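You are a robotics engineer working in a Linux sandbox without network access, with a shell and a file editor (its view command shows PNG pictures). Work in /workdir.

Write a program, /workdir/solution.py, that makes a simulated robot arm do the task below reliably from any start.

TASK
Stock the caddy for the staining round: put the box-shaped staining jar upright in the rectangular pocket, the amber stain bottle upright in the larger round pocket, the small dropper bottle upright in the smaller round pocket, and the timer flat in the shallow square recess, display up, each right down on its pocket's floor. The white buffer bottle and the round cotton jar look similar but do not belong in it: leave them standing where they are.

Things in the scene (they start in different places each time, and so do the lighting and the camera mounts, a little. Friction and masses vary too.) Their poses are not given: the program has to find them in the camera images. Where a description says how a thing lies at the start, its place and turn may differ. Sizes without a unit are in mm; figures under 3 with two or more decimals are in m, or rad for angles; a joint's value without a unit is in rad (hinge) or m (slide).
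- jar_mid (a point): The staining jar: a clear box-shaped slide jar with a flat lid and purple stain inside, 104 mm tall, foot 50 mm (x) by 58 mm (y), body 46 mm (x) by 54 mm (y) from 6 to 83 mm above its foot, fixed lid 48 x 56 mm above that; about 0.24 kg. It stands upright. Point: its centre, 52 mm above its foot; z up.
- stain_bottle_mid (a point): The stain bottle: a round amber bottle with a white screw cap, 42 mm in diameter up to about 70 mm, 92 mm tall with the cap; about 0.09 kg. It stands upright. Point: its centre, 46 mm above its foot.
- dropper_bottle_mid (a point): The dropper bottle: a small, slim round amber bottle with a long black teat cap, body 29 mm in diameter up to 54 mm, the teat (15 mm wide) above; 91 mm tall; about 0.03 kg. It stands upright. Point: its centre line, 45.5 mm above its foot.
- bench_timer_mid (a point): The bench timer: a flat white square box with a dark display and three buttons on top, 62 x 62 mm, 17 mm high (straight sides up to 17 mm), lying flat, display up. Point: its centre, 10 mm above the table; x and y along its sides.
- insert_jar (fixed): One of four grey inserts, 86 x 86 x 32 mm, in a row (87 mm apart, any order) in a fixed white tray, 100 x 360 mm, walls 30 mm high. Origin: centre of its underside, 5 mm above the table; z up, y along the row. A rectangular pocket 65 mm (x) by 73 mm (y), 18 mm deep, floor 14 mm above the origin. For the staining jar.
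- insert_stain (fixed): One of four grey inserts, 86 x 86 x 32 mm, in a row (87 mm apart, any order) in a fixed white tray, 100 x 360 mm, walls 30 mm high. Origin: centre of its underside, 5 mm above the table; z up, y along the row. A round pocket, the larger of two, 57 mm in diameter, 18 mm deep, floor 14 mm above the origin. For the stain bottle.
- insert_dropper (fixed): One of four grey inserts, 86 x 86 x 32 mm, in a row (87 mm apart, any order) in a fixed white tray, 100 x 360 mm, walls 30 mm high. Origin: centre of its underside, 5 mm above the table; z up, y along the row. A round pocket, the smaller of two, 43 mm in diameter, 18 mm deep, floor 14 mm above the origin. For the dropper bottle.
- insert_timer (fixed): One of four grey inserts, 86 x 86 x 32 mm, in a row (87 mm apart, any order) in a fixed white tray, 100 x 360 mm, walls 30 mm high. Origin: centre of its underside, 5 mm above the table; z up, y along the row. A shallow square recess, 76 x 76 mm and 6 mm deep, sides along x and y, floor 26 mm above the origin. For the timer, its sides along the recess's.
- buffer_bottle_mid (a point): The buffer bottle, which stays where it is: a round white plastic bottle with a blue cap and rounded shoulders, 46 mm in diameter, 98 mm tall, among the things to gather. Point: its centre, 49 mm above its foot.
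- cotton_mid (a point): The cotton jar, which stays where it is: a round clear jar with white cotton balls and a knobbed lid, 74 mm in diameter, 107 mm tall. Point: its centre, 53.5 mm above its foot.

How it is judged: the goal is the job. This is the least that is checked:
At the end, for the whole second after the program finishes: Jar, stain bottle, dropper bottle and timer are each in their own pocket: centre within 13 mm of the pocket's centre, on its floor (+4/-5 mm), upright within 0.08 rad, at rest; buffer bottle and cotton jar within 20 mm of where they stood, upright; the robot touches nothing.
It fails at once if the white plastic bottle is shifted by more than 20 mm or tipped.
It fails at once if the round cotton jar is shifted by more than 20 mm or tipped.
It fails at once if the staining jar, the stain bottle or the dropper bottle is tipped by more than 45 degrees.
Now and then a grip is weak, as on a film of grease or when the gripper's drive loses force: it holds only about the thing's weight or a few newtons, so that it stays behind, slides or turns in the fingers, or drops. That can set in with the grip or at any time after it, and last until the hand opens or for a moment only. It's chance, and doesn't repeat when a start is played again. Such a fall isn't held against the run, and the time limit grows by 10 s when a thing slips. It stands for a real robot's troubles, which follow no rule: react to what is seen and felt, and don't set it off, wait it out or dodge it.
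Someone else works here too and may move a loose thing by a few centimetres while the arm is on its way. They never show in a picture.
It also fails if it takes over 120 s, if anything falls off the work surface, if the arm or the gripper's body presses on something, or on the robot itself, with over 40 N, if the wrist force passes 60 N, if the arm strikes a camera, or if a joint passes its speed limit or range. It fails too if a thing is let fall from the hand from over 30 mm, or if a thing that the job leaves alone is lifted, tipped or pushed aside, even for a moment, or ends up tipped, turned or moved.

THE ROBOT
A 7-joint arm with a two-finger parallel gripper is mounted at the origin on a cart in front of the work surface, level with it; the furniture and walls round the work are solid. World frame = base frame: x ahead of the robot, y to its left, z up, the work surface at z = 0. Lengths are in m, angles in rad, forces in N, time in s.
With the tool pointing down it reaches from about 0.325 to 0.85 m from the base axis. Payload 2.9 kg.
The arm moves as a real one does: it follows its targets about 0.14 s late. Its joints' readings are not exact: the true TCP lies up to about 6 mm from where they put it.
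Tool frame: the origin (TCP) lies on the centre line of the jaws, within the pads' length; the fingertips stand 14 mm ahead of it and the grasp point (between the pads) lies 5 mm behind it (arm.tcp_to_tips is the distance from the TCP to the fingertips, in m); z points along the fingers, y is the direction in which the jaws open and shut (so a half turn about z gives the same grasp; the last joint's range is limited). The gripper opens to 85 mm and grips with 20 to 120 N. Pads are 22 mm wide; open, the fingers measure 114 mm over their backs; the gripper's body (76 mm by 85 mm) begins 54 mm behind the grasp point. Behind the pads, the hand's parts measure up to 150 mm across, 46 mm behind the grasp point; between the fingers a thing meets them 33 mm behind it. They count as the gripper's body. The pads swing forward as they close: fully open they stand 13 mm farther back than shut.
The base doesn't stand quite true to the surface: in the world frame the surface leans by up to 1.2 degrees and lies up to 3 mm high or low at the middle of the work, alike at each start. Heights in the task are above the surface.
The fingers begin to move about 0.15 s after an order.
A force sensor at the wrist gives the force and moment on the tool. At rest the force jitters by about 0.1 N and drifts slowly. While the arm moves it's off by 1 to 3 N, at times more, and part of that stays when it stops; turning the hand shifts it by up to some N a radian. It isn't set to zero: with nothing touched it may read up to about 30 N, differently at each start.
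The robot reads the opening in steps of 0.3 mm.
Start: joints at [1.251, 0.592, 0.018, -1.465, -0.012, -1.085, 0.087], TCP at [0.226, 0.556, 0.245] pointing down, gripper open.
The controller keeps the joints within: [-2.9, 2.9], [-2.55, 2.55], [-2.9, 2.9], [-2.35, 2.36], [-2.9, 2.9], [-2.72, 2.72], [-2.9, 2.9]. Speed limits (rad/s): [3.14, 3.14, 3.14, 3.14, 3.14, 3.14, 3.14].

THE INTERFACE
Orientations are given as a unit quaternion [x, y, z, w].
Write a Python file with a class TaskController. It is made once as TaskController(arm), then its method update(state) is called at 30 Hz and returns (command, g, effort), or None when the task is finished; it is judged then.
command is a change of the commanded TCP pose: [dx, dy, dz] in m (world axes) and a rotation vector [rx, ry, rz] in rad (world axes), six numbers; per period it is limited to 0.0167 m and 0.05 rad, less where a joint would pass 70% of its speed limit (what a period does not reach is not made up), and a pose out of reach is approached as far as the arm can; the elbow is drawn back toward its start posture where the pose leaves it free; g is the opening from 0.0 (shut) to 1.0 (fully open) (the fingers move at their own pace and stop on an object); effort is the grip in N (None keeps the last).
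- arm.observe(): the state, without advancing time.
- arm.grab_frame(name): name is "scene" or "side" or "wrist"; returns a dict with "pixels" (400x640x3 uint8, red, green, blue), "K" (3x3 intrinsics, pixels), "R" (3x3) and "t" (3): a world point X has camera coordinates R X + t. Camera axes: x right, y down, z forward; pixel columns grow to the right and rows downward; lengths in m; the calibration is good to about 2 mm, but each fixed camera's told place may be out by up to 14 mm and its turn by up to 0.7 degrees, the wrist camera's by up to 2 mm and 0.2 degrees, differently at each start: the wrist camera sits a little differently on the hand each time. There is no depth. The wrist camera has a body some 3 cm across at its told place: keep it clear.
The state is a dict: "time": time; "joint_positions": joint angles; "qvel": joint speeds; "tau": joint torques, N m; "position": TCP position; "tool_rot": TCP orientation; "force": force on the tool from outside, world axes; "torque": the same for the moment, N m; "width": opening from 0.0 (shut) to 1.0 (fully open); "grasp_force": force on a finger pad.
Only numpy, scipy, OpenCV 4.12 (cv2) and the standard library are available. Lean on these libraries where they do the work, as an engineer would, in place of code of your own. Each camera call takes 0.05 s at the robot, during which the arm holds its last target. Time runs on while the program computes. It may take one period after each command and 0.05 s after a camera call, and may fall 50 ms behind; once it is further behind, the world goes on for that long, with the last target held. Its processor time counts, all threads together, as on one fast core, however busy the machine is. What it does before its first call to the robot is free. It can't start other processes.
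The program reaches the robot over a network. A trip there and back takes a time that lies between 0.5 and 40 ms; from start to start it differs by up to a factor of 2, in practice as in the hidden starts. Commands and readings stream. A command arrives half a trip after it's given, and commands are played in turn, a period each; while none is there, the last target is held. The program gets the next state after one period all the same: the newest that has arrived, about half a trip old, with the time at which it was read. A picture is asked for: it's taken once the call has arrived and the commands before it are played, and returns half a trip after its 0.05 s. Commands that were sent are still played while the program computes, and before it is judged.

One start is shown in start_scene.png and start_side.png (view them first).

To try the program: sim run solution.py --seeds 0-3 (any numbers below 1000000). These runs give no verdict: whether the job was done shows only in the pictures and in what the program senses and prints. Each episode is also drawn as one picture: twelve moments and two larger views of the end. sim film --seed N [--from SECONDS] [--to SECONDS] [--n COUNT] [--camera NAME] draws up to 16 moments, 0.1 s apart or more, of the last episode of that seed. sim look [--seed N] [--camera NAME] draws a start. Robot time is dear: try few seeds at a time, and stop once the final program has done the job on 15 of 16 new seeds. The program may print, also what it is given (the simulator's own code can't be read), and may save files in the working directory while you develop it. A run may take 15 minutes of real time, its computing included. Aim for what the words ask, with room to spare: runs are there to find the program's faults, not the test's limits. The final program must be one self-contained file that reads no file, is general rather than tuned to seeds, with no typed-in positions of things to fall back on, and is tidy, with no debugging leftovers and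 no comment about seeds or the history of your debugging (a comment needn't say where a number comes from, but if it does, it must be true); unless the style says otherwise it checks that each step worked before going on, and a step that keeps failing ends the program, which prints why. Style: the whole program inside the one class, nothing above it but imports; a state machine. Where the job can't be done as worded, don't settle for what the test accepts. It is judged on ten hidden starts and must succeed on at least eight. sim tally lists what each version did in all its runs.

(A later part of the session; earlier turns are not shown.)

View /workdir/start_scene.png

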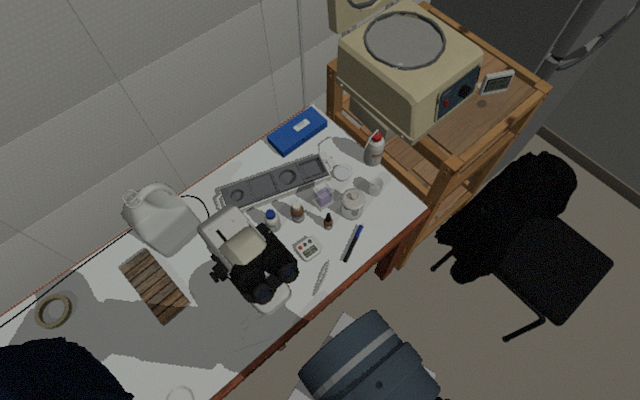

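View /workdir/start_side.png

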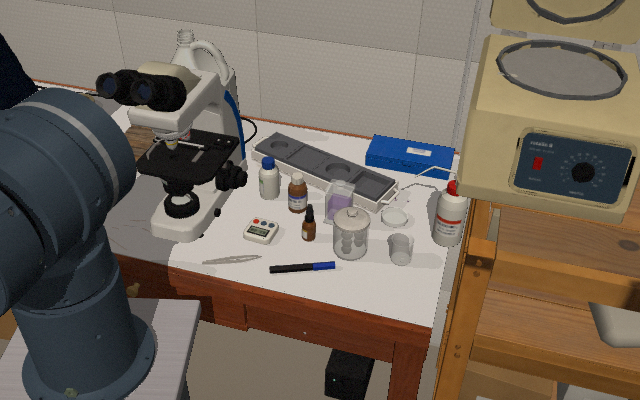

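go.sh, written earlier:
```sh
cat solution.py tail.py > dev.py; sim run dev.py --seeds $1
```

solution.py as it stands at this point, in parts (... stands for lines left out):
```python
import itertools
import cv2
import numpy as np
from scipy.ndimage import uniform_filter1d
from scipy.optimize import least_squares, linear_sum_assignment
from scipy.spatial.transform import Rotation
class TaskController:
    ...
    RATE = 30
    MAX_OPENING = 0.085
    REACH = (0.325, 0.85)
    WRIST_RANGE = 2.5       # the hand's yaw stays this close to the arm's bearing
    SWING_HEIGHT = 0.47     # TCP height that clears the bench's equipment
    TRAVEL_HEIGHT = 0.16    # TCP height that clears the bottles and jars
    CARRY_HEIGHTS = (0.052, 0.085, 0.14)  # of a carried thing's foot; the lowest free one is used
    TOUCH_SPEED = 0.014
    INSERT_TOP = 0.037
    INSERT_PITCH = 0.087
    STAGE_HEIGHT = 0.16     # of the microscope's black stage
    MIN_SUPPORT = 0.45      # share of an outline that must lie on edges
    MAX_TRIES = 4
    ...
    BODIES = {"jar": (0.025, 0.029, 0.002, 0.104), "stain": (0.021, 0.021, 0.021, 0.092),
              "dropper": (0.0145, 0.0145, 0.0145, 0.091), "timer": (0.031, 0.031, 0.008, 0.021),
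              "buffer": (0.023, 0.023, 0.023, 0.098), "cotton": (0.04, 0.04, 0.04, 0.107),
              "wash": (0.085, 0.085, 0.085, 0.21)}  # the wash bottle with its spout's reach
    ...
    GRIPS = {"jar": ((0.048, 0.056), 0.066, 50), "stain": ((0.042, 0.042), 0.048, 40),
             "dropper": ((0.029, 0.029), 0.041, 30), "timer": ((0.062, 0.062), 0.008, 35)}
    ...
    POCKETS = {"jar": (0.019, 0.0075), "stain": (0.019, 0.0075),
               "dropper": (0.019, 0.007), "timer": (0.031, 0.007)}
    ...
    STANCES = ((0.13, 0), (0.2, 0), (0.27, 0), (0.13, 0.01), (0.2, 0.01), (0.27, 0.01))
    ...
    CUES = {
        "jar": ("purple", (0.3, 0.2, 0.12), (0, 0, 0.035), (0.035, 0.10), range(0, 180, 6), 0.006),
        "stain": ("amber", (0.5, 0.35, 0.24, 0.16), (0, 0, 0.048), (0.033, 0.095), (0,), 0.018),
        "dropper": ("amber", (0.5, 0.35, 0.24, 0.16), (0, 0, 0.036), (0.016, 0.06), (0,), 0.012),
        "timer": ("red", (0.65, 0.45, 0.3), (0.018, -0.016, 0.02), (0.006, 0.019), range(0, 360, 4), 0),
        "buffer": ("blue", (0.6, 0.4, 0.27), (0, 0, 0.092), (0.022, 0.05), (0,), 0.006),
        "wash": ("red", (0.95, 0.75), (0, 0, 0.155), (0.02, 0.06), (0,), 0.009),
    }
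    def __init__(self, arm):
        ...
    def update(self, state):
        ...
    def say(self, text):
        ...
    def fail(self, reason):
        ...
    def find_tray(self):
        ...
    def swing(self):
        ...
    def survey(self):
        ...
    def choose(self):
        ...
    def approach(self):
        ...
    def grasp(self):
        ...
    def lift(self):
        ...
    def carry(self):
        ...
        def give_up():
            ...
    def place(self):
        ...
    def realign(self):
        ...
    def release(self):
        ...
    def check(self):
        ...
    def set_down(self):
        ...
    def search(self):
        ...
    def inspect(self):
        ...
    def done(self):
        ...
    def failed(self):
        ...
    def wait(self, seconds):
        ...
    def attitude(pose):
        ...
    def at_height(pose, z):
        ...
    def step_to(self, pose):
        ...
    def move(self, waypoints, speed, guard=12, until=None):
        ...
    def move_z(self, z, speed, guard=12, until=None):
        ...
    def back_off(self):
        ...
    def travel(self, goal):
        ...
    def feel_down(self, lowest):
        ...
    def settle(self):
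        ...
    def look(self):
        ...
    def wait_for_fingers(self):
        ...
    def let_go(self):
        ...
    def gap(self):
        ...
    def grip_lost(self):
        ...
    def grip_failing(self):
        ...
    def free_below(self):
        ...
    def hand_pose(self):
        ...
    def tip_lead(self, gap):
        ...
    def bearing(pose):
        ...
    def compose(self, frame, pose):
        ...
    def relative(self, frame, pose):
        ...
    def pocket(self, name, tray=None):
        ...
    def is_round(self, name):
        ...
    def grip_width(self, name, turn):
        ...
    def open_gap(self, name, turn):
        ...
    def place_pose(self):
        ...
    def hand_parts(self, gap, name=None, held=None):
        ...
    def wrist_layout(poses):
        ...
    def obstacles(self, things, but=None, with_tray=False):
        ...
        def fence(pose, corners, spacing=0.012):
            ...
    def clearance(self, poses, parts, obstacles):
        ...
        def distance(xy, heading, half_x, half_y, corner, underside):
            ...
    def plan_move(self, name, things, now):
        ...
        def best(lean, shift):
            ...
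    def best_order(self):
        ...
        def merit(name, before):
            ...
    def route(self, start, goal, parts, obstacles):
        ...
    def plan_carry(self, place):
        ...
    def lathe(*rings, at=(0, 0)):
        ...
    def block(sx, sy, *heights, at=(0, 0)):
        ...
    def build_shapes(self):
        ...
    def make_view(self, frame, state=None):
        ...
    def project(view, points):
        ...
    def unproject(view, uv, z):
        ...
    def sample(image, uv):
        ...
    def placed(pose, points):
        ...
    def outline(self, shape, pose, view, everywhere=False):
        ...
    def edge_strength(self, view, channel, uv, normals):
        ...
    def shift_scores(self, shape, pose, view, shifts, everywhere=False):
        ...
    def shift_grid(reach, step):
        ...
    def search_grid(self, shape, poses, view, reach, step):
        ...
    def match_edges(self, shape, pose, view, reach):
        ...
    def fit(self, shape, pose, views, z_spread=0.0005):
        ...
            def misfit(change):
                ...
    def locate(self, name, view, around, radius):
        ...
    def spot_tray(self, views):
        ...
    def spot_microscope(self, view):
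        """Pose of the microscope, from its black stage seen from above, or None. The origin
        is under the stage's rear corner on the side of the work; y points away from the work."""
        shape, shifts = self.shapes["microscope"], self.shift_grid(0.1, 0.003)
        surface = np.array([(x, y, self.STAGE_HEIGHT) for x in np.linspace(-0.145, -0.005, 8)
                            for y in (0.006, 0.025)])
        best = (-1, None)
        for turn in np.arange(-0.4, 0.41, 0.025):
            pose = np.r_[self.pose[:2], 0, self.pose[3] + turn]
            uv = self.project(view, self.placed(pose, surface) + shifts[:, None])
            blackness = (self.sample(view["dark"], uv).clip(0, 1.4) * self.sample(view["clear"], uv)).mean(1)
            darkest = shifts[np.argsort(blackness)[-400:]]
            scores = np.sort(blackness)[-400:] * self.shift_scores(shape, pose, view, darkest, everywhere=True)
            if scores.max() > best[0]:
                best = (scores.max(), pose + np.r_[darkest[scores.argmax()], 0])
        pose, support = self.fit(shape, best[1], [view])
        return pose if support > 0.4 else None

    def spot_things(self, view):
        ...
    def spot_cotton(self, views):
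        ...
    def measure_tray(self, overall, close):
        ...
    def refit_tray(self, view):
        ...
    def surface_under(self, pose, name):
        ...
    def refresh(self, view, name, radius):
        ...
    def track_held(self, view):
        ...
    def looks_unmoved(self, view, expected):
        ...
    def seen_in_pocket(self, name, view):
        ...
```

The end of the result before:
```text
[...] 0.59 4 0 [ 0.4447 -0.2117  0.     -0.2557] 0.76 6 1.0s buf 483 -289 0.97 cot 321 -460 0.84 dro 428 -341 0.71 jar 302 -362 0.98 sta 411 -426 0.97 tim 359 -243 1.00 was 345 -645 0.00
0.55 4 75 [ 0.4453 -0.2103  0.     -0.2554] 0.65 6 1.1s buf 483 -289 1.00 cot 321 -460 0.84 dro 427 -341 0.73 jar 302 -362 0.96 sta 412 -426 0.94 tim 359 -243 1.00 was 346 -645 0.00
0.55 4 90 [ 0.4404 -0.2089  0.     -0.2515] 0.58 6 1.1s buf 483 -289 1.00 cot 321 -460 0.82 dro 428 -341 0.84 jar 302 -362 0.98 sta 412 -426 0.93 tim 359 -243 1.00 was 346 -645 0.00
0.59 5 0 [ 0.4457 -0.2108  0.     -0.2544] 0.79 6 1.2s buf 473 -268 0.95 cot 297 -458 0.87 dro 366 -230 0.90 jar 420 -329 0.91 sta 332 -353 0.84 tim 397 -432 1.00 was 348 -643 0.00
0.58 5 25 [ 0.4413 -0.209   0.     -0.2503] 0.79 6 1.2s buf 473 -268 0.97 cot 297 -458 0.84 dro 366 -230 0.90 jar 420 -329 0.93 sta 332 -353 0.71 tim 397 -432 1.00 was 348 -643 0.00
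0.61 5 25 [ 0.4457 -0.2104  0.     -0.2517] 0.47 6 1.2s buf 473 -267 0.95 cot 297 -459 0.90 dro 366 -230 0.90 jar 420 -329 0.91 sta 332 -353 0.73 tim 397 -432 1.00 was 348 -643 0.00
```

```bash
cd /workdir; sed -i 's/support > 0.4 else None/support > 0.45 else None/' solution.py; sh go.sh 0,1,6,11; tail -n 100 d/r00[3-6]/txt | cut -c1-150
```

```text
seed 0: ran (57.11 s, 4.03 s of it while the program computed)
  peaks (forces smoothed over 0.04 s; joint_speed as a share of its limit): {'wrist_N': 30.85, 'joint_speed': 0.43}
  printed:
    /workdir/d/r005
      26.1 s  the stain is in its pocket
      31.6 s  the grip on the timer gave way while lifting
      49.5 s  the timer came down on its pocket's rim
      52.5 s  the timer came down on its pocket's rim
      55.6 s  the timer came down on its pocket's rim
      55.6 s  giving up: the timer keeps missing its pocket; it is still held
seed 1: ran (81.79 s, 4.78 s of it while the program computed)
  peaks (forces smoothed over 0.04 s; joint_speed as a share of its limit): {'wrist_N': 29.64, 'joint_speed': 0.35}
  printed:
    /workdir/d/r004
      28.5 s  the dropper is in its pocket
      40.7 s  the jar is in its pocket
      45.6 s  the grip on the timer gave way while lifting
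      63.9 s  the timer is in its pocket
      77.7 s  the stain is in its pocket
      80.0 s  done: all four things are seen in their pockets
seed 6: ran (64.08 s, 3.03 s of it while the program computed)
  peaks (forces smoothed over 0.04 s; joint_speed as a share of its limit): {'wrist_N': 18.64, 'joint_speed': 0.33}
  printed:
    /workdir/d/r006
      26.4 s  the stain is in its pocket
      38.8 s  the timer is in its pocket
      43.3 s  the fingers closed on 23 mm at the dropper
      49.0 s  the fingers closed on 23 mm at the dropper
      54.6 s  the fingers closed on 23 mm at the dropper
      60.3 s  the fingers closed on 23 mm at the dropper
      62.6 s  giving up: the dropper is not in its pocket after 4 tries
seed 11: ran (85.28 s, 4.58 s of it while the program computed)
  peaks (forces smoothed over 0.04 s; joint_speed as a share of its limit): {'wrist_N': 41.93, 'joint_speed': 0.4}
  printed:
    /workdir/d/r003
      17.3 s  the grip on the dropper gave way while lifting
      32.2 s  the dropper is in its pocket
      37.3 s  the grip on the timer gave way while lifting
      54.5 s  the timer is in its pocket
      68.3 s  the jar is in its pocket
      81.2 s  the stain is in its pocket
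      83.5 s  done: all four things are seen in their pockets
seed 0 drawn, picture: /workdir/pics/film_13_0.png
seed 1 drawn, picture: /workdir/pics/film_13_1.png
seed 6 drawn, picture: /workdir/pics/film_13_6.png
seed 11 drawn, picture: /workdir/pics/film_13_11.png
4 run
==> d/r003/txt <==
  6.76 survey None [ 0.4738 -0.21    0.4696 -0.4175  0.    ] gap 0.0849 gf 0.0
 11.49 choose dropper [ 0.3478 -0.3178  0.2699 -0.612   0.    ] gap 0.0849 gf 0.0
 12.93 approach dropper [ 0.3482 -0.3178  0.2693 -0.6104  0.    ] gap 0.0849 gf 0.0
 14.03   refresh dropper True [ 2.8194  0.0645 -0.0059 -9.0139] sup 0.68
 14.98   refresh dropper True [  0.9087  -0.0952  -0.028  -15.241 ] sup 0.66
 14.98 grasp dropper [ 0.4149 -0.3174  0.1168 -0.3502  0.    ] gap 0.0591 gf 0.0
 17.28   carry 0.052 room 0.014
 17.28 SAY the grip on the dropper gave way while lifting
 17.28 set_down dropper [ 0.4157 -0.3175  0.0539 -0.3502  0.    ] gap 0.0269 gf 1.2
 17.55   held 0.0 [ 0.392   0.8906 -1.2504  2.616 ] sup 0.41
 17.98   felt 2.7 mm above lowest
 18.48 search dropper [ 0.4145 -0.317   0.054  -0.3502  0.    ] gap 0.0451 gf 0.0
 20.35   inpocket dropper False [-150.191   101.7925  -19.      580.2439] tray [-1.245   1.936   0.1079 14.0189] sup 0.72
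 20.35   refresh dropper True [-1.0722 -2.1705 -0.0022 -9.029 ] sup 0.75
 20.35 choose dropper [ 0.4145 -0.317   0.21   -0.3502  0.    ] gap 0.0849 gf 0.0
 20.88 approach dropper [ 0.4145 -0.317   0.2095 -0.3502  0.    ] gap 0.0849 gf 0.0
 22.04   refresh dropper True [  1.1353   0.2299  -0.016  -17.3596] sup 0.68
 22.04 grasp dropper [ 0.4136 -0.3195  0.1168 -0.3502  0.    ] gap 0.0591 gf 0.0
 24.31   carry 0.052 room 0.015
 24.31 lift dropper [ 0.4145 -0.3193  0.0543 -0.3502  0.    ] gap 0.0244 gf 28.9
 25.11   held 0.0 [ -0.2198   0.3597  -2.3107 -38.967 ] sup 0.64
 26.03   held 0.0 [ 0.2011 -0.13   -1.29   -2.2234] sup 0.72
 26.03 carry dropper [ 0.4147 -0.3197  0.1058 -0.3502  0.    ] gap 0.0244 gf 28.1
 27.57 place dropper [ 0.4789 -0.4869  0.1058 -0.3502  0.    ] gap 0.0244 gf 28.1
 27.77   held 0.0 [ -0.4588   0.4447  -2.6323 -40.6811] sup 0.64
 30.50   felt 5.5 mm above lowest
 30.50 release dropper [ 0.4789 -0.487   0.0727 -0.3502  0.    ] gap 0.0244 gf 31.2
 31.93 check dropper [ 0.4789 -0.487   0.175  -0.3502  0.    ] gap 0.0445 gf 0.0
 32.17   inpocket dropper True [  0.5538  -1.4353  -0.0164 621.7043] tray [-1.7142 -0.1828 -0.3082  0.0758] sup 0.70
 32.17 SAY the dropper is in its pocket
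 32.17 choose timer [ 0.4789 -0.487   0.175  -0.3502  0.    ] gap 0.0445 gf 0.0
 32.45 approach timer [ 0.4784 -0.4865  0.175  -0.3502  0.    ] gap 0.0445 gf 0.0
 33.95   refresh timer True [-0.2455  1.5351  0.0223 -2.8501] sup 1.00
 35.32   refresh timer True [0.9406 0.4949 0.2632 3.7167] sup 1.00
 35.32 grasp timer [ 0.3089 -0.33    0.0469 -0.3611  0.    ] gap 0.0849 gf 0.0
 37.28   carry 0.14 room 0.016
 37.28 SAY the grip on the timer gave way while lifting
 37.28 set_down timer [ 0.3097 -0.3296  0.0162 -0.3579  0.    ] gap 0.0615 gf 3.1
 37.83   held 0.0 [ 0.6383 -0.5488  0.9516  5.2211] sup 0.98
 38.33   felt 2.9 mm above lowest
 38.83 search timer [ 0.3093 -0.3292  0.0159 -0.3579  0.    ] gap 0.0810 gf 0.0
 40.92   inpocket timer False [-228.2617 -230.0412  -31.     6537.259 ] tray [0. 0. 0. 0.] sup 1.00
 40.92   refresh timer True [-1.3483 -0.2577  0.0308 -6.7925] sup 1.00
 40.92 choose timer [ 0.3093 -0.3292  0.21   -0.3579  0.    ] gap 0.0849 gf 0.0
 41.18 approach timer [ 0.3093 -0.3292  0.2095 -0.3579  0.    ] gap 0.0849 gf 0.0
 42.82   refresh timer True [1.0721 0.6857 0.2614 5.4527] sup 1.00
 42.82 grasp timer [ 0.3087 -0.3306  0.0468 -0.3639  0.    ] gap 0.0849 gf 0.0
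 44.48   carry 0.14 room 0.016
 44.48 lift timer [ 0.3096 -0.33    0.0165 -0.3593  0.    ] gap 0.0607 gf 40.2
 45.53   held 0.0 [ 0.9055 -0.5074  0.9595  3.842 ] sup 0.97
 47.19   held 0.0 [ 0.8562 -0.5873  0.8938  2.5548] sup 0.99
 47.19 carry timer [ 0.3101 -0.3299  0.1557 -0.3596  0.    ] gap 0.0607 gf 39.2
 49.62 place timer [ 0.6289 -0.2734  0.1557 -0.612   0.    ] gap 0.0607 gf 39.2
 50.06   held 0.0 [ 0.5595 -0.9561  0.4513  9.5065] sup 1.00
 52.76   felt 6.2 mm above lowest
 52.76 release timer [ 0.629  -0.2735  0.0474 -0.612   0.    ] gap 0.0607 gf 48.6
 54.33 check timer [ 0.629  -0.2735  0.175  -0.612   0.    ] gap 0.0808 gf 0.0
 54.52   inpocket timer True [   1.2535   -1.1224   -0.1023 6289.7617] tray [ 1.7588 -1.2085  0.9011 -2.4949] sup 1.00
 54.52 SAY the timer is in its pocket
 54.52 choose jar [ 0.629  -0.2735  0.175  -0.612   0.    ] gap 0.0808 gf 0.0
 54.77 approach jar [ 0.6284 -0.2739  0.175  -0.6121  0.    ] gap 0.0808 gf 0.0
 56.54   refresh jar True [-0.8079  0.0692 -0.0565  3.0366] sup 0.94
 57.46   refresh jar True [-0.0995  0.0489 -0.0848  6.3687] sup 0.90
 57.46 grasp jar [ 0.3624 -0.4208  0.1294 -0.646   0.    ] gap 0.0780 gf 0.0
 59.52   carry 0.052 room 0.026
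 59.52 lift jar [ 0.3623 -0.4207  0.0766 -0.6405  0.    ] gap 0.0464 gf 51.9
 60.33   held 0.0 [-0.7728 -1.3327 -1.0715  4.0215] sup 0.84
 61.26   held 0.0 [-0.6478 -1.5914 -0.6568  0.9017] sup 0.94
 61.26 carry jar [ 0.3627 -0.4206  0.1286 -0.6438  0.    ] gap 0.0464 gf 51.5
 63.12 place jar [ 0.5789 -0.3445  0.1286 -2.1828  0.    ] gap 0.0464 gf 51.5
 63.79   held 0.0 [-1.3599  0.439  -0.571  -0.5623] sup 0.74
 66.79   felt 4.1 mm above lowest
 66.79 release jar [ 0.5803 -0.3453  0.0947 -2.1828  0.    ] gap 0.0464 gf 53.0
 68.09 check jar [ 0.5803 -0.3453  0.175  -2.1828  0.    ] gap 0.0665 gf 0.0
 68.29   inpocket jar True [   1.6195   -2.9307   -0.0626 3140.3195] tray [2.8492 2.6201 0.093  1.2837] sup 0.94
 68.29 SAY the jar is in its pocket
 68.29 choose stain [ 0.5803 -0.3453  0.175  -2.1828  0.    ] gap 0.0665 gf 0.0
 68.39 approach stain [ 0.5796 -0.345   0.175  -2.1819  0.0007] gap 0.0665 gf 0.0
 69.89   refresh stain True [ 3.3507  3.1978 -0.0653  2.4486] sup 0.92
 70.78   refresh stain True [ 0.3347  0.1629 -0.0994 10.3918] sup 0.91
 70.78 grasp stain [ 0.3809 -0.2378  0.1174 -1.921   0.2   ] gap 0.0720 gf 0.0
 72.92   carry 0.052 room 0.011
 72.92 lift stain [ 0.3812 -0.2377  0.0607 -1.921   0.2   ] gap 0.0390 gf 40.9
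 73.68   held 0.0 [-1.4219  0.6809  0.5237  5.8018] sup 0.78
 74.62   held 0.0 [-1.3712  0.7744  0.3596  9.0966] sup 0.81
 74.62 carry stain [ 0.3815 -0.2381  0.1127 -1.921   0.2   ] gap 0.0390 gf 40.3
 76.48 place stain [ 0.5292 -0.4148  0.1127 -1.921   0.2   ] gap 0.0390 gf 40.3
 76.68   held 0.0 [-1.4339  0.2354  0.941   8.8025] sup 0.81
 79.65   felt 4.6 mm above lowest
 79.65 release stain [ 0.5293 -0.4149  0.0787 -1.921   0.2   ] gap 0.0390 gf 41.6
 81.05 check stain [ 0.5293 -0.4149  0.175  -1.921   0.2   ] gap 0.0591 gf 0.0
 81.25   inpocket stain True [ -0.6437  -1.3462  -0.0791 642.307 ] tray [0.5471 2.9712 0.1879 3.2162] sup 0.86
 81.25 SAY the stain is in its pocket
 81.25 inspect stain [ 0.5293 -0.4147  0.1753 -1.9177  0.1995] gap 0.0591 gf 0.0
 83.52   inpocket jar True [   0.7392   -7.8595    0.004  3128.6758] tray [-1.1767 -1.6579 -0.1453  0.0393] sup 0.74
 83.52   inpocket stain True [ -0.0506  -5.9207  -0.0389 604.0386] tray [-1.1767 -1.6579 -0.1453  0.0393] sup 0.78
 83.52   inpocket dropper True [  0.0082   0.1495   0.0162 616.2274] tray [-1.1767 -1.6579 -0.1453  0.0393] sup 0.79
 83.52   inpocket timer True [  -1.5007   -3.2636   -0.0253 6285.3136] tray [-1.1767 -1.6579 -0.1453  0.0393] sup 1.00
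 83.52 SAY done: all four things are seen in their pockets
 83.52 done timer [ 0.513  -0.3514  0.2999 -0.612   0.    ] gap 0.0591 gf 0.0

==> d/r004/txt <==
  0.00 find_tray None [0.2236 0.5518 0.2374 1.1851 0.    ] gap 0.0849 gf 0.0
  2.46 swing None [0.2243 0.5514 0.47   1.1838 0.    ] gap 0.0849 gf 0.0
  6.83 survey None [ 0.4645 -0.2105  0.4697 -0.4245  0.    ] gap 0.0849 gf 0.0
 11.67 choose dropper [ 0.3607 -0.3278  0.2709 -0.4807  0.    ] gap 0.0849 gf 0.0
 13.11 approach dropper [ 0.3608 -0.3276  0.2706 -0.484   0.0005] gap 0.0849 gf 0.0
 15.21   refresh dropper True [ 2.1538  0.3007  0.0119 -3.2534] sup 0.96
 16.11   refresh dropper True [-0.056  -0.5959 -0.0118  3.1518] sup 0.92
 16.11 grasp dropper [ 0.368  -0.2297  0.1177 -1.7897  0.2   ] gap 0.0591 gf 0.0
 18.34   carry 0.141 room 0.012
 18.34 lift dropper [ 0.368  -0.2302  0.0564 -1.7897  0.2   ] gap 0.0236 gf 32.8
 19.38   held 0.0 [ 0.5779  0.4785 -3.3312  4.7952] sup 0.79
 21.02   held 0.0 [ 0.6551  0.8386 -4.7886  1.0724] sup 0.75
 21.02 carry dropper [ 0.3683 -0.2305  0.1947 -1.7897  0.2   ] gap 0.0236 gf 27.5
 22.99 place dropper [ 0.543  -0.4033  0.1947 -1.7897  0.2   ] gap 0.0236 gf 27.5
 23.19   held 0.0 [ 0.9584  1.3105 -4.0938 -1.6464] sup 0.74
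 26.86   felt 4.6 mm above lowest
 26.86 release dropper [ 0.5431 -0.4035  0.0728 -1.7897  0.2   ] gap 0.0236 gf 30.8
 28.29 check dropper [ 0.5431 -0.4035  0.175  -1.7897  0.2   ] gap 0.0437 gf 0.0
 28.49   inpocket dropper True [  1.1106  -0.4489  -0.0613 490.6019] tray [ 0.8579 -1.4717  0.2655 -4.7909] sup 0.94
 28.49 SAY the dropper is in its pocket
 28.49 choose jar [ 0.5431 -0.4035  0.175  -1.7897  0.2   ] gap 0.0437 gf 0.0
 28.83 approach jar [ 0.5426 -0.4032  0.1749 -1.7913  0.1991] gap 0.0437 gf 0.0
 30.07   refresh jar True [-0.7828 -2.2641 -0.0518  3.0606] sup 0.94
 30.97   refresh jar True [ 0.0759  0.1943 -0.0948 -0.7581] sup 0.92
 30.97 grasp jar [ 0.4234 -0.3309  0.1307 -2.1263  0.    ] gap 0.0780 gf 0.0
 33.03   carry 0.053 room 0.027
 33.03 lift jar [ 0.4235 -0.3307  0.0779 -2.127   0.    ] gap 0.0464 gf 52.3
 33.81   held 0.0 [ 0.673   0.6525 -1.2095 -1.0569] sup 0.90
 34.74   held 0.0 [ 0.7984  0.4795 -1.0934  2.5918] sup 0.90
 34.74 carry jar [ 0.4237 -0.3312  0.1296 -2.1268  0.    ] gap 0.0464 gf 51.6
 36.22 place jar [ 0.5025 -0.4814  0.1296 -2.0515  0.    ] gap 0.0464 gf 51.6
 36.42   held 0.0 [ 0.9059  0.5292 -1.3008 -7.212 ] sup 0.90
 39.18   felt 5.4 mm above lowest
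 39.18 release jar [ 0.5027 -0.4817  0.0964 -2.0515  0.    ] gap 0.0464 gf 52.6
 40.48 check jar [ 0.5027 -0.4817  0.175  -2.0515  0.    ] gap 0.0665 gf 0.0
 40.68   inpocket jar True [   1.3207   -0.5602    0.0737 3142.7042] tray [-0.6066  0.4456 -0.0833 13.5918] sup 0.98
 40.68 SAY the jar is in its pocket
 40.68 choose timer [ 0.5027 -0.4817  0.175  -2.0515  0.    ] gap 0.0665 gf 0.0
 40.92 approach timer [ 0.5024 -0.4815  0.175  -2.0548  0.    ] gap 0.0665 gf 0.0
 42.58   refresh timer True [-1.783  -1.0933  0.0672  6.7155] sup 0.99
 44.01   refresh timer True [0.3164 0.1949 0.0309 0.8715] sup 1.00
 44.01 grasp timer [ 0.3985 -0.4336  0.0478 -3.1122  0.    ] gap 0.0849 gf 0.0
 45.64   carry 0.141 room 0.019
 45.64 SAY the grip on the timer gave way while lifting
 45.64 set_down timer [ 0.3988 -0.4334  0.017  -3.1114  0.    ] gap 0.0615 gf 8.0
 46.19   held 0.0 [ 0.5624 -0.6157  1.8648  1.9825] sup 1.00
 46.92   felt 3.6 mm above lowest
 47.42 search timer [ 0.3988 -0.4334  0.0122 -3.1114  0.    ] gap 0.0816 gf 0.0
 49.56   inpocket timer False [-114.0232 -266.4378  -31.     5223.2609] tray [-0.8748  1.5812  0.0143 32.6278] sup 1.00
 49.56   refresh timer True [ 0.9928 -1.5401  0.0126  0.0659] sup 1.00
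 49.56 choose timer [ 0.3988 -0.4334  0.21   -3.1114  0.    ] gap 0.0849 gf 0.0
 49.76 approach timer [ 0.3988 -0.4334  0.2095 -3.1114  0.    ] gap 0.0849 gf 0.0
 51.39   refresh timer True [0.3287 0.3796 0.1071 3.4612] sup 1.00
 51.39 grasp timer [ 0.4    -0.4349  0.0477 -3.1109  0.    ] gap 0.0849 gf 0.0
 53.02   carry 0.141 room 0.018
 53.02 lift timer [ 0.4002 -0.4346  0.0173 -3.1079  0.    ] gap 0.0607 gf 40.0
 54.08   held 0.0 [ 0.3011 -0.4059  0.0383  0.8682] sup 1.00
 55.74   held 0.0 [ 0.4331 -0.4452 -0.1568  1.2572] sup 1.00
 55.74 carry timer [ 0.4005 -0.4344  0.1568 -3.1046  0.    ] gap 0.0607 gf 39.3
 58.55 place timer [ 0.6232 -0.2499  0.1568 -0.4807  0.    ] gap 0.0607 gf 39.3
 59.05   held 0.0 [-0.3455  0.8511 -0.3865  2.2918] sup 1.00
 62.08   felt 4.7 mm above lowest
 62.08 release timer [ 0.6234 -0.25    0.047  -0.4807  0.    ] gap 0.0607 gf 40.2
 63.65 check timer [ 0.6234 -0.25    0.175  -0.4807  0.    ] gap 0.0808 gf 0.0
 63.85   inpocket timer True [   0.72      0.2467   -0.0481 1569.7031] tray [ 1.9383 -1.419  -0.1529 -3.6082] sup 0.99
 63.85 SAY the timer is in its pocket
 63.85 choose stain [ 0.6234 -0.25    0.175  -0.4807  0.    ] gap 0.0808 gf 0.0
 64.03 approach stain [ 0.6226 -0.2502  0.175  -0.4839  0.    ] gap 0.0808 gf 0.0
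 65.93   refresh stain True [  0.6646   2.9076   0.0336 -20.7979] sup 0.89
 66.92   refresh stain True [  0.1962  -0.1072   0.0524 -16.0903] sup 0.94
 66.92 grasp stain [ 0.3351 -0.3517  0.1187 -1.7897  0.    ] gap 0.0720 gf 0.0
 69.05   carry 0.053 room 0.027
 69.05 lift stain [ 0.3353 -0.3518  0.061  -1.7897  0.    ] gap 0.0396 gf 42.2
 69.79   held 0.0 [ 0.242  -1.0259  1.4375  4.2502] sup 0.85
 70.72   held 0.0 [ 0.2694 -1.1507  1.4102 -6.2994] sup 0.86
 70.72 carry stain [ 0.3358 -0.3518  0.1117 -1.7897  0.    ] gap 0.0396 gf 40.3
 72.70 place stain [ 0.5829 -0.3273  0.1117 -1.7897  0.    ] gap 0.0396 gf 40.3
 73.00   held 0.0 [ 0.454  -1.4513  2.102   0.472 ] sup 0.92
 76.07   felt 4.3 mm above lowest
 76.07 release stain [ 0.583  -0.3275  0.0774 -1.7897  0.    ] gap 0.0396 gf 42.0
 77.47 check stain [ 0.583  -0.3275  0.175  -1.7897  0.    ] gap 0.0596 gf 0.0
 77.67   inpocket stain True [  1.6608  -1.3816  -0.0071 456.3634] tray [ 2.3358 -0.1969  0.2483  2.7675] sup 0.79
 77.67 SAY the stain is in its pocket
 77.67 inspect stain [ 0.5829 -0.3275  0.1753 -1.7864  0.    ] gap 0.0596 gf 0.0
 79.98   inpocket jar True [   1.2479   -0.0901   -0.0248 3139.1006] tray [-2.4262 -5.0887  0.147  -1.0526] sup 0.87
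 79.98   inpocket stain True [ -1.7121  -1.8679   0.0095 489.5087] tray [-2.4262 -5.0887  0.147  -1.0526] sup 0.83
 79.98   inpocket dropper True [ -0.8204   3.1354   0.0153 480.3828] tray [-2.4262 -5.0887  0.147  -1.0526] sup 0.87
 79.98   inpocket timer True [  -2.5158   -1.1221   -0.0165 1559.0485] tray [-2.4262 -5.0887  0.147  -1.0526] sup 1.00
 79.98 SAY done: all four things are seen in their pockets
 79.98 done timer [ 0.5186 -0.3425  0.3009 -0.4807  0.    ] gap 0.0596 gf 0.0

==> d/r005/txt <==
  0.00 find_tray None [0.2236 0.5518 0.2374 1.1851 0.    ] gap 0.0849 gf 0.0
  2.44 swing None [0.2243 0.5514 0.47   1.1837 0.    ] gap 0.0849 gf 0.0
  6.81 survey None [ 0.4531 -0.2192  0.4696 -0.4507  0.    ] gap 0.0849 gf 0.0
 11.37 choose stain [ 0.3589 -0.3334  0.268  -0.612   0.    ] gap 0.0849 gf 0.0
 12.78 approach stain [ 0.3591 -0.3337  0.2677 -0.6086  0.    ] gap 0.0849 gf 0.0
 14.54   refresh stain True [-0.205  -2.0055  0.1079 11.0855] sup 0.94
 15.44   refresh stain True [ 0.0293  0.0112  0.1906 -4.6053] sup 0.95
 15.44 grasp stain [ 0.4118 -0.4284  0.1158  0.4352  0.    ] gap 0.0720 gf 0.0
 17.57   carry 0.05 room 0.015
 17.57 lift stain [ 0.4118 -0.4284  0.0583  0.4352  0.    ] gap 0.0393 gf 42.0
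 18.41   held 0.0 [ 0.1715 -1.5816 -0.7489  4.0493] sup 0.92
 19.34   held 0.0 [ 0.2233 -1.5865 -0.621   6.6354] sup 0.92
 19.34 carry stain [ 0.4122 -0.4282  0.1097  0.4352  0.    ] gap 0.0393 gf 40.6
 21.47 place stain [ 0.6382 -0.2784  0.1097  0.4352  0.    ] gap 0.0393 gf 40.6
 21.67   held 0.0 [ 0.4902 -1.5962 -0.1054 12.2684] sup 0.95
 24.47   felt 4.6 mm above lowest
 24.47 release stain [ 0.6381 -0.2785  0.0757  0.4352  0.    ] gap 0.0393 gf 41.8
 25.87 check stain [ 0.6381 -0.2785  0.175   0.4352  0.    ] gap 0.0593 gf 0.0
 26.07   inpocket stain True [  2.4638  -1.0611  -0.0118 589.1753] tray [ 1.1888 -5.525   0.1943 -3.1469] sup 0.91
 26.07 SAY the stain is in its pocket
 26.07 choose timer [ 0.6381 -0.2785  0.175   0.4352  0.    ] gap 0.0593 gf 0.0
 26.50 approach timer [ 0.6377 -0.2785  0.175   0.4386 -0.0006] gap 0.0593 gf 0.0
 28.60   refresh timer True [ 6.0632  0.5523 -0.0076  4.094 ] sup 1.00
 30.02   refresh timer True [0.2904 0.1507 0.4692 5.9945] sup 1.00
 30.02 grasp timer [ 0.368  -0.2543  0.045   1.8994 -0.27  ] gap 0.0849 gf 0.0
 31.62   carry 0.138 room 0.009
 31.62 SAY the grip on the timer gave way while lifting
 31.62 set_down timer [ 0.3683 -0.2542  0.0162  1.9046 -0.27  ] gap 0.0613 gf 14.0
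 32.19   held 0.0 [ 0.4482 -0.5063  2.3253  6.611 ] sup 1.00
 32.66   felt 2.9 mm above lowest
 33.16 search timer [ 0.3686 -0.2543  0.0161  1.9046 -0.27  ] gap 0.0810 gf 0.0
 36.02   inpocket timer False [-243.2055  131.5547  -31.     2516.5387] tray [  3.7635   0.6804  -0.0023 -15.2011] sup 1.00
 36.02   refresh timer True [-0.2617 -1.1548  0.0599 -6.511 ] sup 1.00
 36.02 choose timer [ 0.3686 -0.2543  0.21    1.9046  0.    ] gap 0.0849 gf 0.0
 36.42 approach timer [ 0.3686 -0.2543  0.2099  1.9046 -0.0009] gap 0.0849 gf 0.0
 38.02   refresh timer True [ 0.231   0.5951  0.056  10.7723] sup 1.00
 39.38   refresh timer True [ 0.1967  0.4256  0.584  -0.6074] sup 1.00
 39.38 grasp timer [ 0.3689 -0.2542  0.0449  1.9087 -0.27  ] gap 0.0849 gf 0.0
 41.02   carry 0.138 room 0.008
 41.02 lift timer [ 0.369  -0.2538  0.0166  1.9082 -0.27  ] gap 0.0607 gf 40.0
 42.09   held 0.0 [ 0.4396 -0.0413  0.8107  2.1224] sup 1.00
 43.76   held 0.0 [ 0.4361 -0.1085  0.6441  2.4945] sup 1.00
 43.76 carry timer [ 0.3692 -0.2541  0.1554  1.9049 -0.27  ] gap 0.0607 gf 39.1
 46.46 place timer [ 0.4809 -0.4859  0.1554 -0.612  -0.27  ] gap 0.0604 gf 44.5
 47.12   held 0.0 [-0.3254 -0.2071 -1.9216 10.0161] sup 0.99
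 49.29   felt 12.3 mm above lowest
 49.49   held 0.0 [-0.2597 -0.0805 -1.3668 10.1174] sup 0.99
 49.49 SAY the timer came down on its pocket's rim
 49.49 realign timer [ 0.4809 -0.4861  0.0544 -0.612  -0.27  ] gap 0.0604 gf 46.4
 50.26 place timer [ 0.4806 -0.4865  0.0522 -0.612  -0.27  ] gap 0.0604 gf 44.8
 50.52   held 0.0 [-0.1976 -0.0968 -1.5403 11.6951] sup 0.98
 52.26   felt 10.4 mm above lowest
 52.46   held 0.0 [-0.2538 -0.0583 -1.1751 10.0917] sup 0.99
 52.46 SAY the timer came down on its pocket's rim
 52.46 realign timer [ 0.4819 -0.487   0.0521 -0.612  -0.27  ] gap 0.0604 gf 46.5
 53.29 place timer [ 0.483  -0.4886  0.0525 -0.612  -0.27  ] gap 0.0604 gf 44.8
 53.56   held 0.0 [-0.1747 -0.1399 -1.6305 11.5516] sup 0.99
 55.42   felt 10.7 mm above lowest
 55.62   held 0.0 [-0.2604 -0.0612 -1.3957 10.1904] sup 0.99
 55.62 SAY the timer came down on its pocket's rim
 55.62 SAY giving up: the timer keeps missing its pocket; it is still held
 55.62 failed timer [ 0.4814 -0.4865  0.052  -0.612  -0.27  ] gap 0.0604 gf 46.1

==> d/r006/txt <==
  0.00 find_tray None [0.2236 0.5518 0.2374 1.1851 0.    ] gap 0.0849 gf 0.0
  2.42 swing None [0.2243 0.5514 0.47   1.1838 0.    ] gap 0.0849 gf 0.0
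  6.83 survey None [ 0.4856 -0.2176  0.4697 -0.4211  0.    ] gap 0.0849 gf 0.0
 11.53 choose stain [ 0.3921 -0.3367  0.2715 -0.5573  0.    ] gap 0.0849 gf 0.0
 12.74 approach stain [ 0.3921 -0.3373  0.271  -0.5548  0.    ] gap 0.0849 gf 0.0
 14.21   refresh stain True [-0.1055  1.4977 -0.0675 -0.4852] sup 0.86
 15.11   refresh stain True [  0.8111  -0.0039  -0.0881 -24.1581] sup 0.87
 15.11 grasp stain [ 0.3862 -0.4467  0.1193 -0.0337  0.    ] gap 0.0720 gf 0.0
 17.23   carry 0.054 room 0.023
 17.23 lift stain [ 0.3869 -0.4467  0.0613 -0.0337  0.    ] gap 0.0393 gf 40.9
 18.07   held 0.0 [-0.639  -1.2136 -2.4932 -5.7318] sup 0.87
 19.00   held 0.0 [-0.6203 -1.2209 -2.4429  5.3653] sup 0.90
 19.00 carry stain [ 0.3873 -0.4464  0.1133 -0.0337  0.    ] gap 0.0393 gf 40.3
 21.29 place stain [ 0.6318 -0.2755  0.1133 -0.0337  0.    ] gap 0.0393 gf 40.3
 21.49   held 0.0 [-0.5081 -1.2076 -2.3253  1.3707] sup 0.92
 24.85   felt 3.9 mm above lowest
 24.85 release stain [ 0.6318 -0.2756  0.0787 -0.0337  0.    ] gap 0.0393 gf 41.3
 26.25 check stain [ 0.6318 -0.2756  0.175  -0.0337  0.    ] gap 0.0593 gf 0.0
 26.45   inpocket stain True [  1.5775  -0.8608  -0.1112 547.2272] tray [ 3.3401 -0.6401  0.0666 -2.1355] sup 0.88
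 26.45 SAY the stain is in its pocket
 26.45 choose timer [ 0.6318 -0.2756  0.175  -0.0337  0.    ] gap 0.0593 gf 0.0
 26.81 approach timer [ 0.6315 -0.2756  0.175  -0.0371  0.0007] gap 0.0593 gf 0.0
 28.51   refresh timer True [ 3.272  -0.2016 -0.0066 -4.1744] sup 1.00
 29.88   refresh timer True [ 0.5985  0.0458  0.0461 -0.4049] sup 0.99
 29.88 grasp timer [ 0.51   -0.2766  0.0482 -0.6933  0.13  ] gap 0.0849 gf 0.0
 31.50   carry 0.054 room 0.014
 31.50 lift timer [ 0.5105 -0.2765  0.0186 -0.6937  0.13  ] gap 0.0607 gf 40.6
 32.27   held 0.0 [ -1.1548  -1.8659   0.2    -12.6465] sup 0.91
 33.20   held 0.0 [ -0.9711  -2.025    0.4719 -11.7512] sup 0.89
 33.20 carry timer [ 0.5105 -0.277   0.0698 -0.6934  0.13  ] gap 0.0607 gf 39.2
 35.02 place timer [ 0.5028 -0.5025  0.0698 -0.5573  0.13  ] gap 0.0607 gf 39.2
 35.23   held 0.0 [ -0.6437  -2.0794   0.369  -12.8233] sup 0.92
 37.09   felt 6.1 mm above lowest
 37.09 release timer [ 0.5036 -0.5023  0.0493 -0.5573  0.13  ] gap 0.0607 gf 41.5
 38.62 check timer [ 0.5036 -0.5023  0.175  -0.5573  0.13  ] gap 0.0808 gf 0.0
 38.83   inpocket timer True [   0.603    -2.1278    0.05   3124.8118] tray [-2.0413  0.8002 -0.1862  1.6358] sup 1.00
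 38.83 SAY the timer is in its pocket
 38.83 choose dropper [ 0.5036 -0.5023  0.175  -0.5573  0.13  ] gap 0.0808 gf 0.0
 39.03 approach dropper [ 0.5034 -0.5016  0.1749 -0.5564  0.1295] gap 0.0808 gf 0.0
 40.40   refresh dropper True [-2.9223  0.7068  0.0066 15.7196] sup 0.71
 41.30   refresh dropper True [ 0.4814  0.0735  0.0034 -1.7499] sup 0.68
 41.30 grasp dropper [ 0.4264 -0.3168  0.1184 -0.2955 -0.    ] gap 0.0591 gf 0.0
 43.33 SAY the fingers closed on 23 mm at the dropper
 43.83 search dropper [ 0.4269 -0.3167  0.0561 -0.2955  0.    ] gap 0.0429 gf 0.0
 45.66   inpocket dropper False [-152.4856  -56.5156  -18.9292  602.2575] tray [-1.2096  2.9742 -0.0162 -0.1779] sup 0.77
 45.66   refresh dropper True [-1.2611 -0.4675  0.0092 -6.8107] sup 0.79
 45.66 choose dropper [ 0.4269 -0.3167  0.21   -0.2955 -0.    ] gap 0.0849 gf 0.0
 45.76 approach dropper [ 0.4269 -0.3167  0.2095 -0.2955 -0.    ] gap 0.0849 gf 0.0
 46.92   refresh dropper True [ 0.9712  0.0445 -0.0101 -0.6974] sup 0.72
 46.92 grasp dropper [ 0.4257 -0.3172  0.1185 -0.2955  0.    ] gap 0.0591 gf 0.0
 48.96 SAY the fingers closed on 23 mm at the dropper
 49.46 search dropper [ 0.4266 -0.3171  0.0561 -0.2955 -0.    ] gap 0.0434 gf 0.0
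 51.29   inpocket dropper False [-152.5079  -57.0279  -18.9301  594.7494] tray [-1.1583  2.9207 -0.0151 -0.9175] sup 0.77
 51.29   refresh dropper True [-0.9994 -0.197   0.0121 -3.1541] sup 0.75
 51.29 choose dropper [ 0.4266 -0.3171  0.21   -0.2955  0.    ] gap 0.0849 gf 0.0
 51.38 approach dropper [ 0.4266 -0.3171  0.2095 -0.2955  0.    ] gap 0.0849 gf 0.0
 52.55   refresh dropper True [  1.1338  -0.0855  -0.0172 -13.2409] sup 0.70
 52.55 grasp dropper [ 0.4257 -0.3173  0.1185 -0.2955 -0.    ] gap 0.0591 gf 0.0
 54.62 SAY the fingers closed on 23 mm at the dropper
 55.12 search dropper [ 0.4267 -0.3174  0.0561 -0.2955  0.    ] gap 0.0431 gf 0.0
 56.95   inpocket dropper False [-152.2443  -57.1966  -18.9353  578.3544] tray [ 1.3117  6.7614 -0.0094 -1.78  ] sup 0.70
 56.95   refresh dropper True [-1.1481 -0.4953  0.0051 -9.7497] sup 0.70
 56.95 choose dropper [ 0.4267 -0.3174  0.21   -0.2955  0.    ] gap 0.0849 gf 0.0
 57.05 approach dropper [ 0.4267 -0.3174  0.2095 -0.2955  0.    ] gap 0.0849 gf 0.0
 58.22   refresh dropper True [  1.1817  -0.007    0.0102 -22.8935] sup 0.66
 58.22 grasp dropper [ 0.4257 -0.3179  0.1185 -0.2955 -0.    ] gap 0.0591 gf 0.0
 60.28 SAY the fingers closed on 23 mm at the dropper
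 60.78 search dropper [ 0.4267 -0.3179  0.0561 -0.2955  0.    ] gap 0.0431 gf 0.0
 62.62   inpocket dropper False [-151.9501  -57.6051  -18.92    545.7113] tray [-1.0046  2.8409 -0.0467 -6.2607] sup 0.75
 62.62   refresh dropper True [ -1.2362  -0.4086   0.0036 -12.7712] sup 0.72
 62.62 SAY giving up: the dropper is not in its pocket after 4 tries
 62.62 failed dropper [ 0.4267 -0.3179  0.21   -0.2955  0.    ] gap 0.0849 gf 0.0
```

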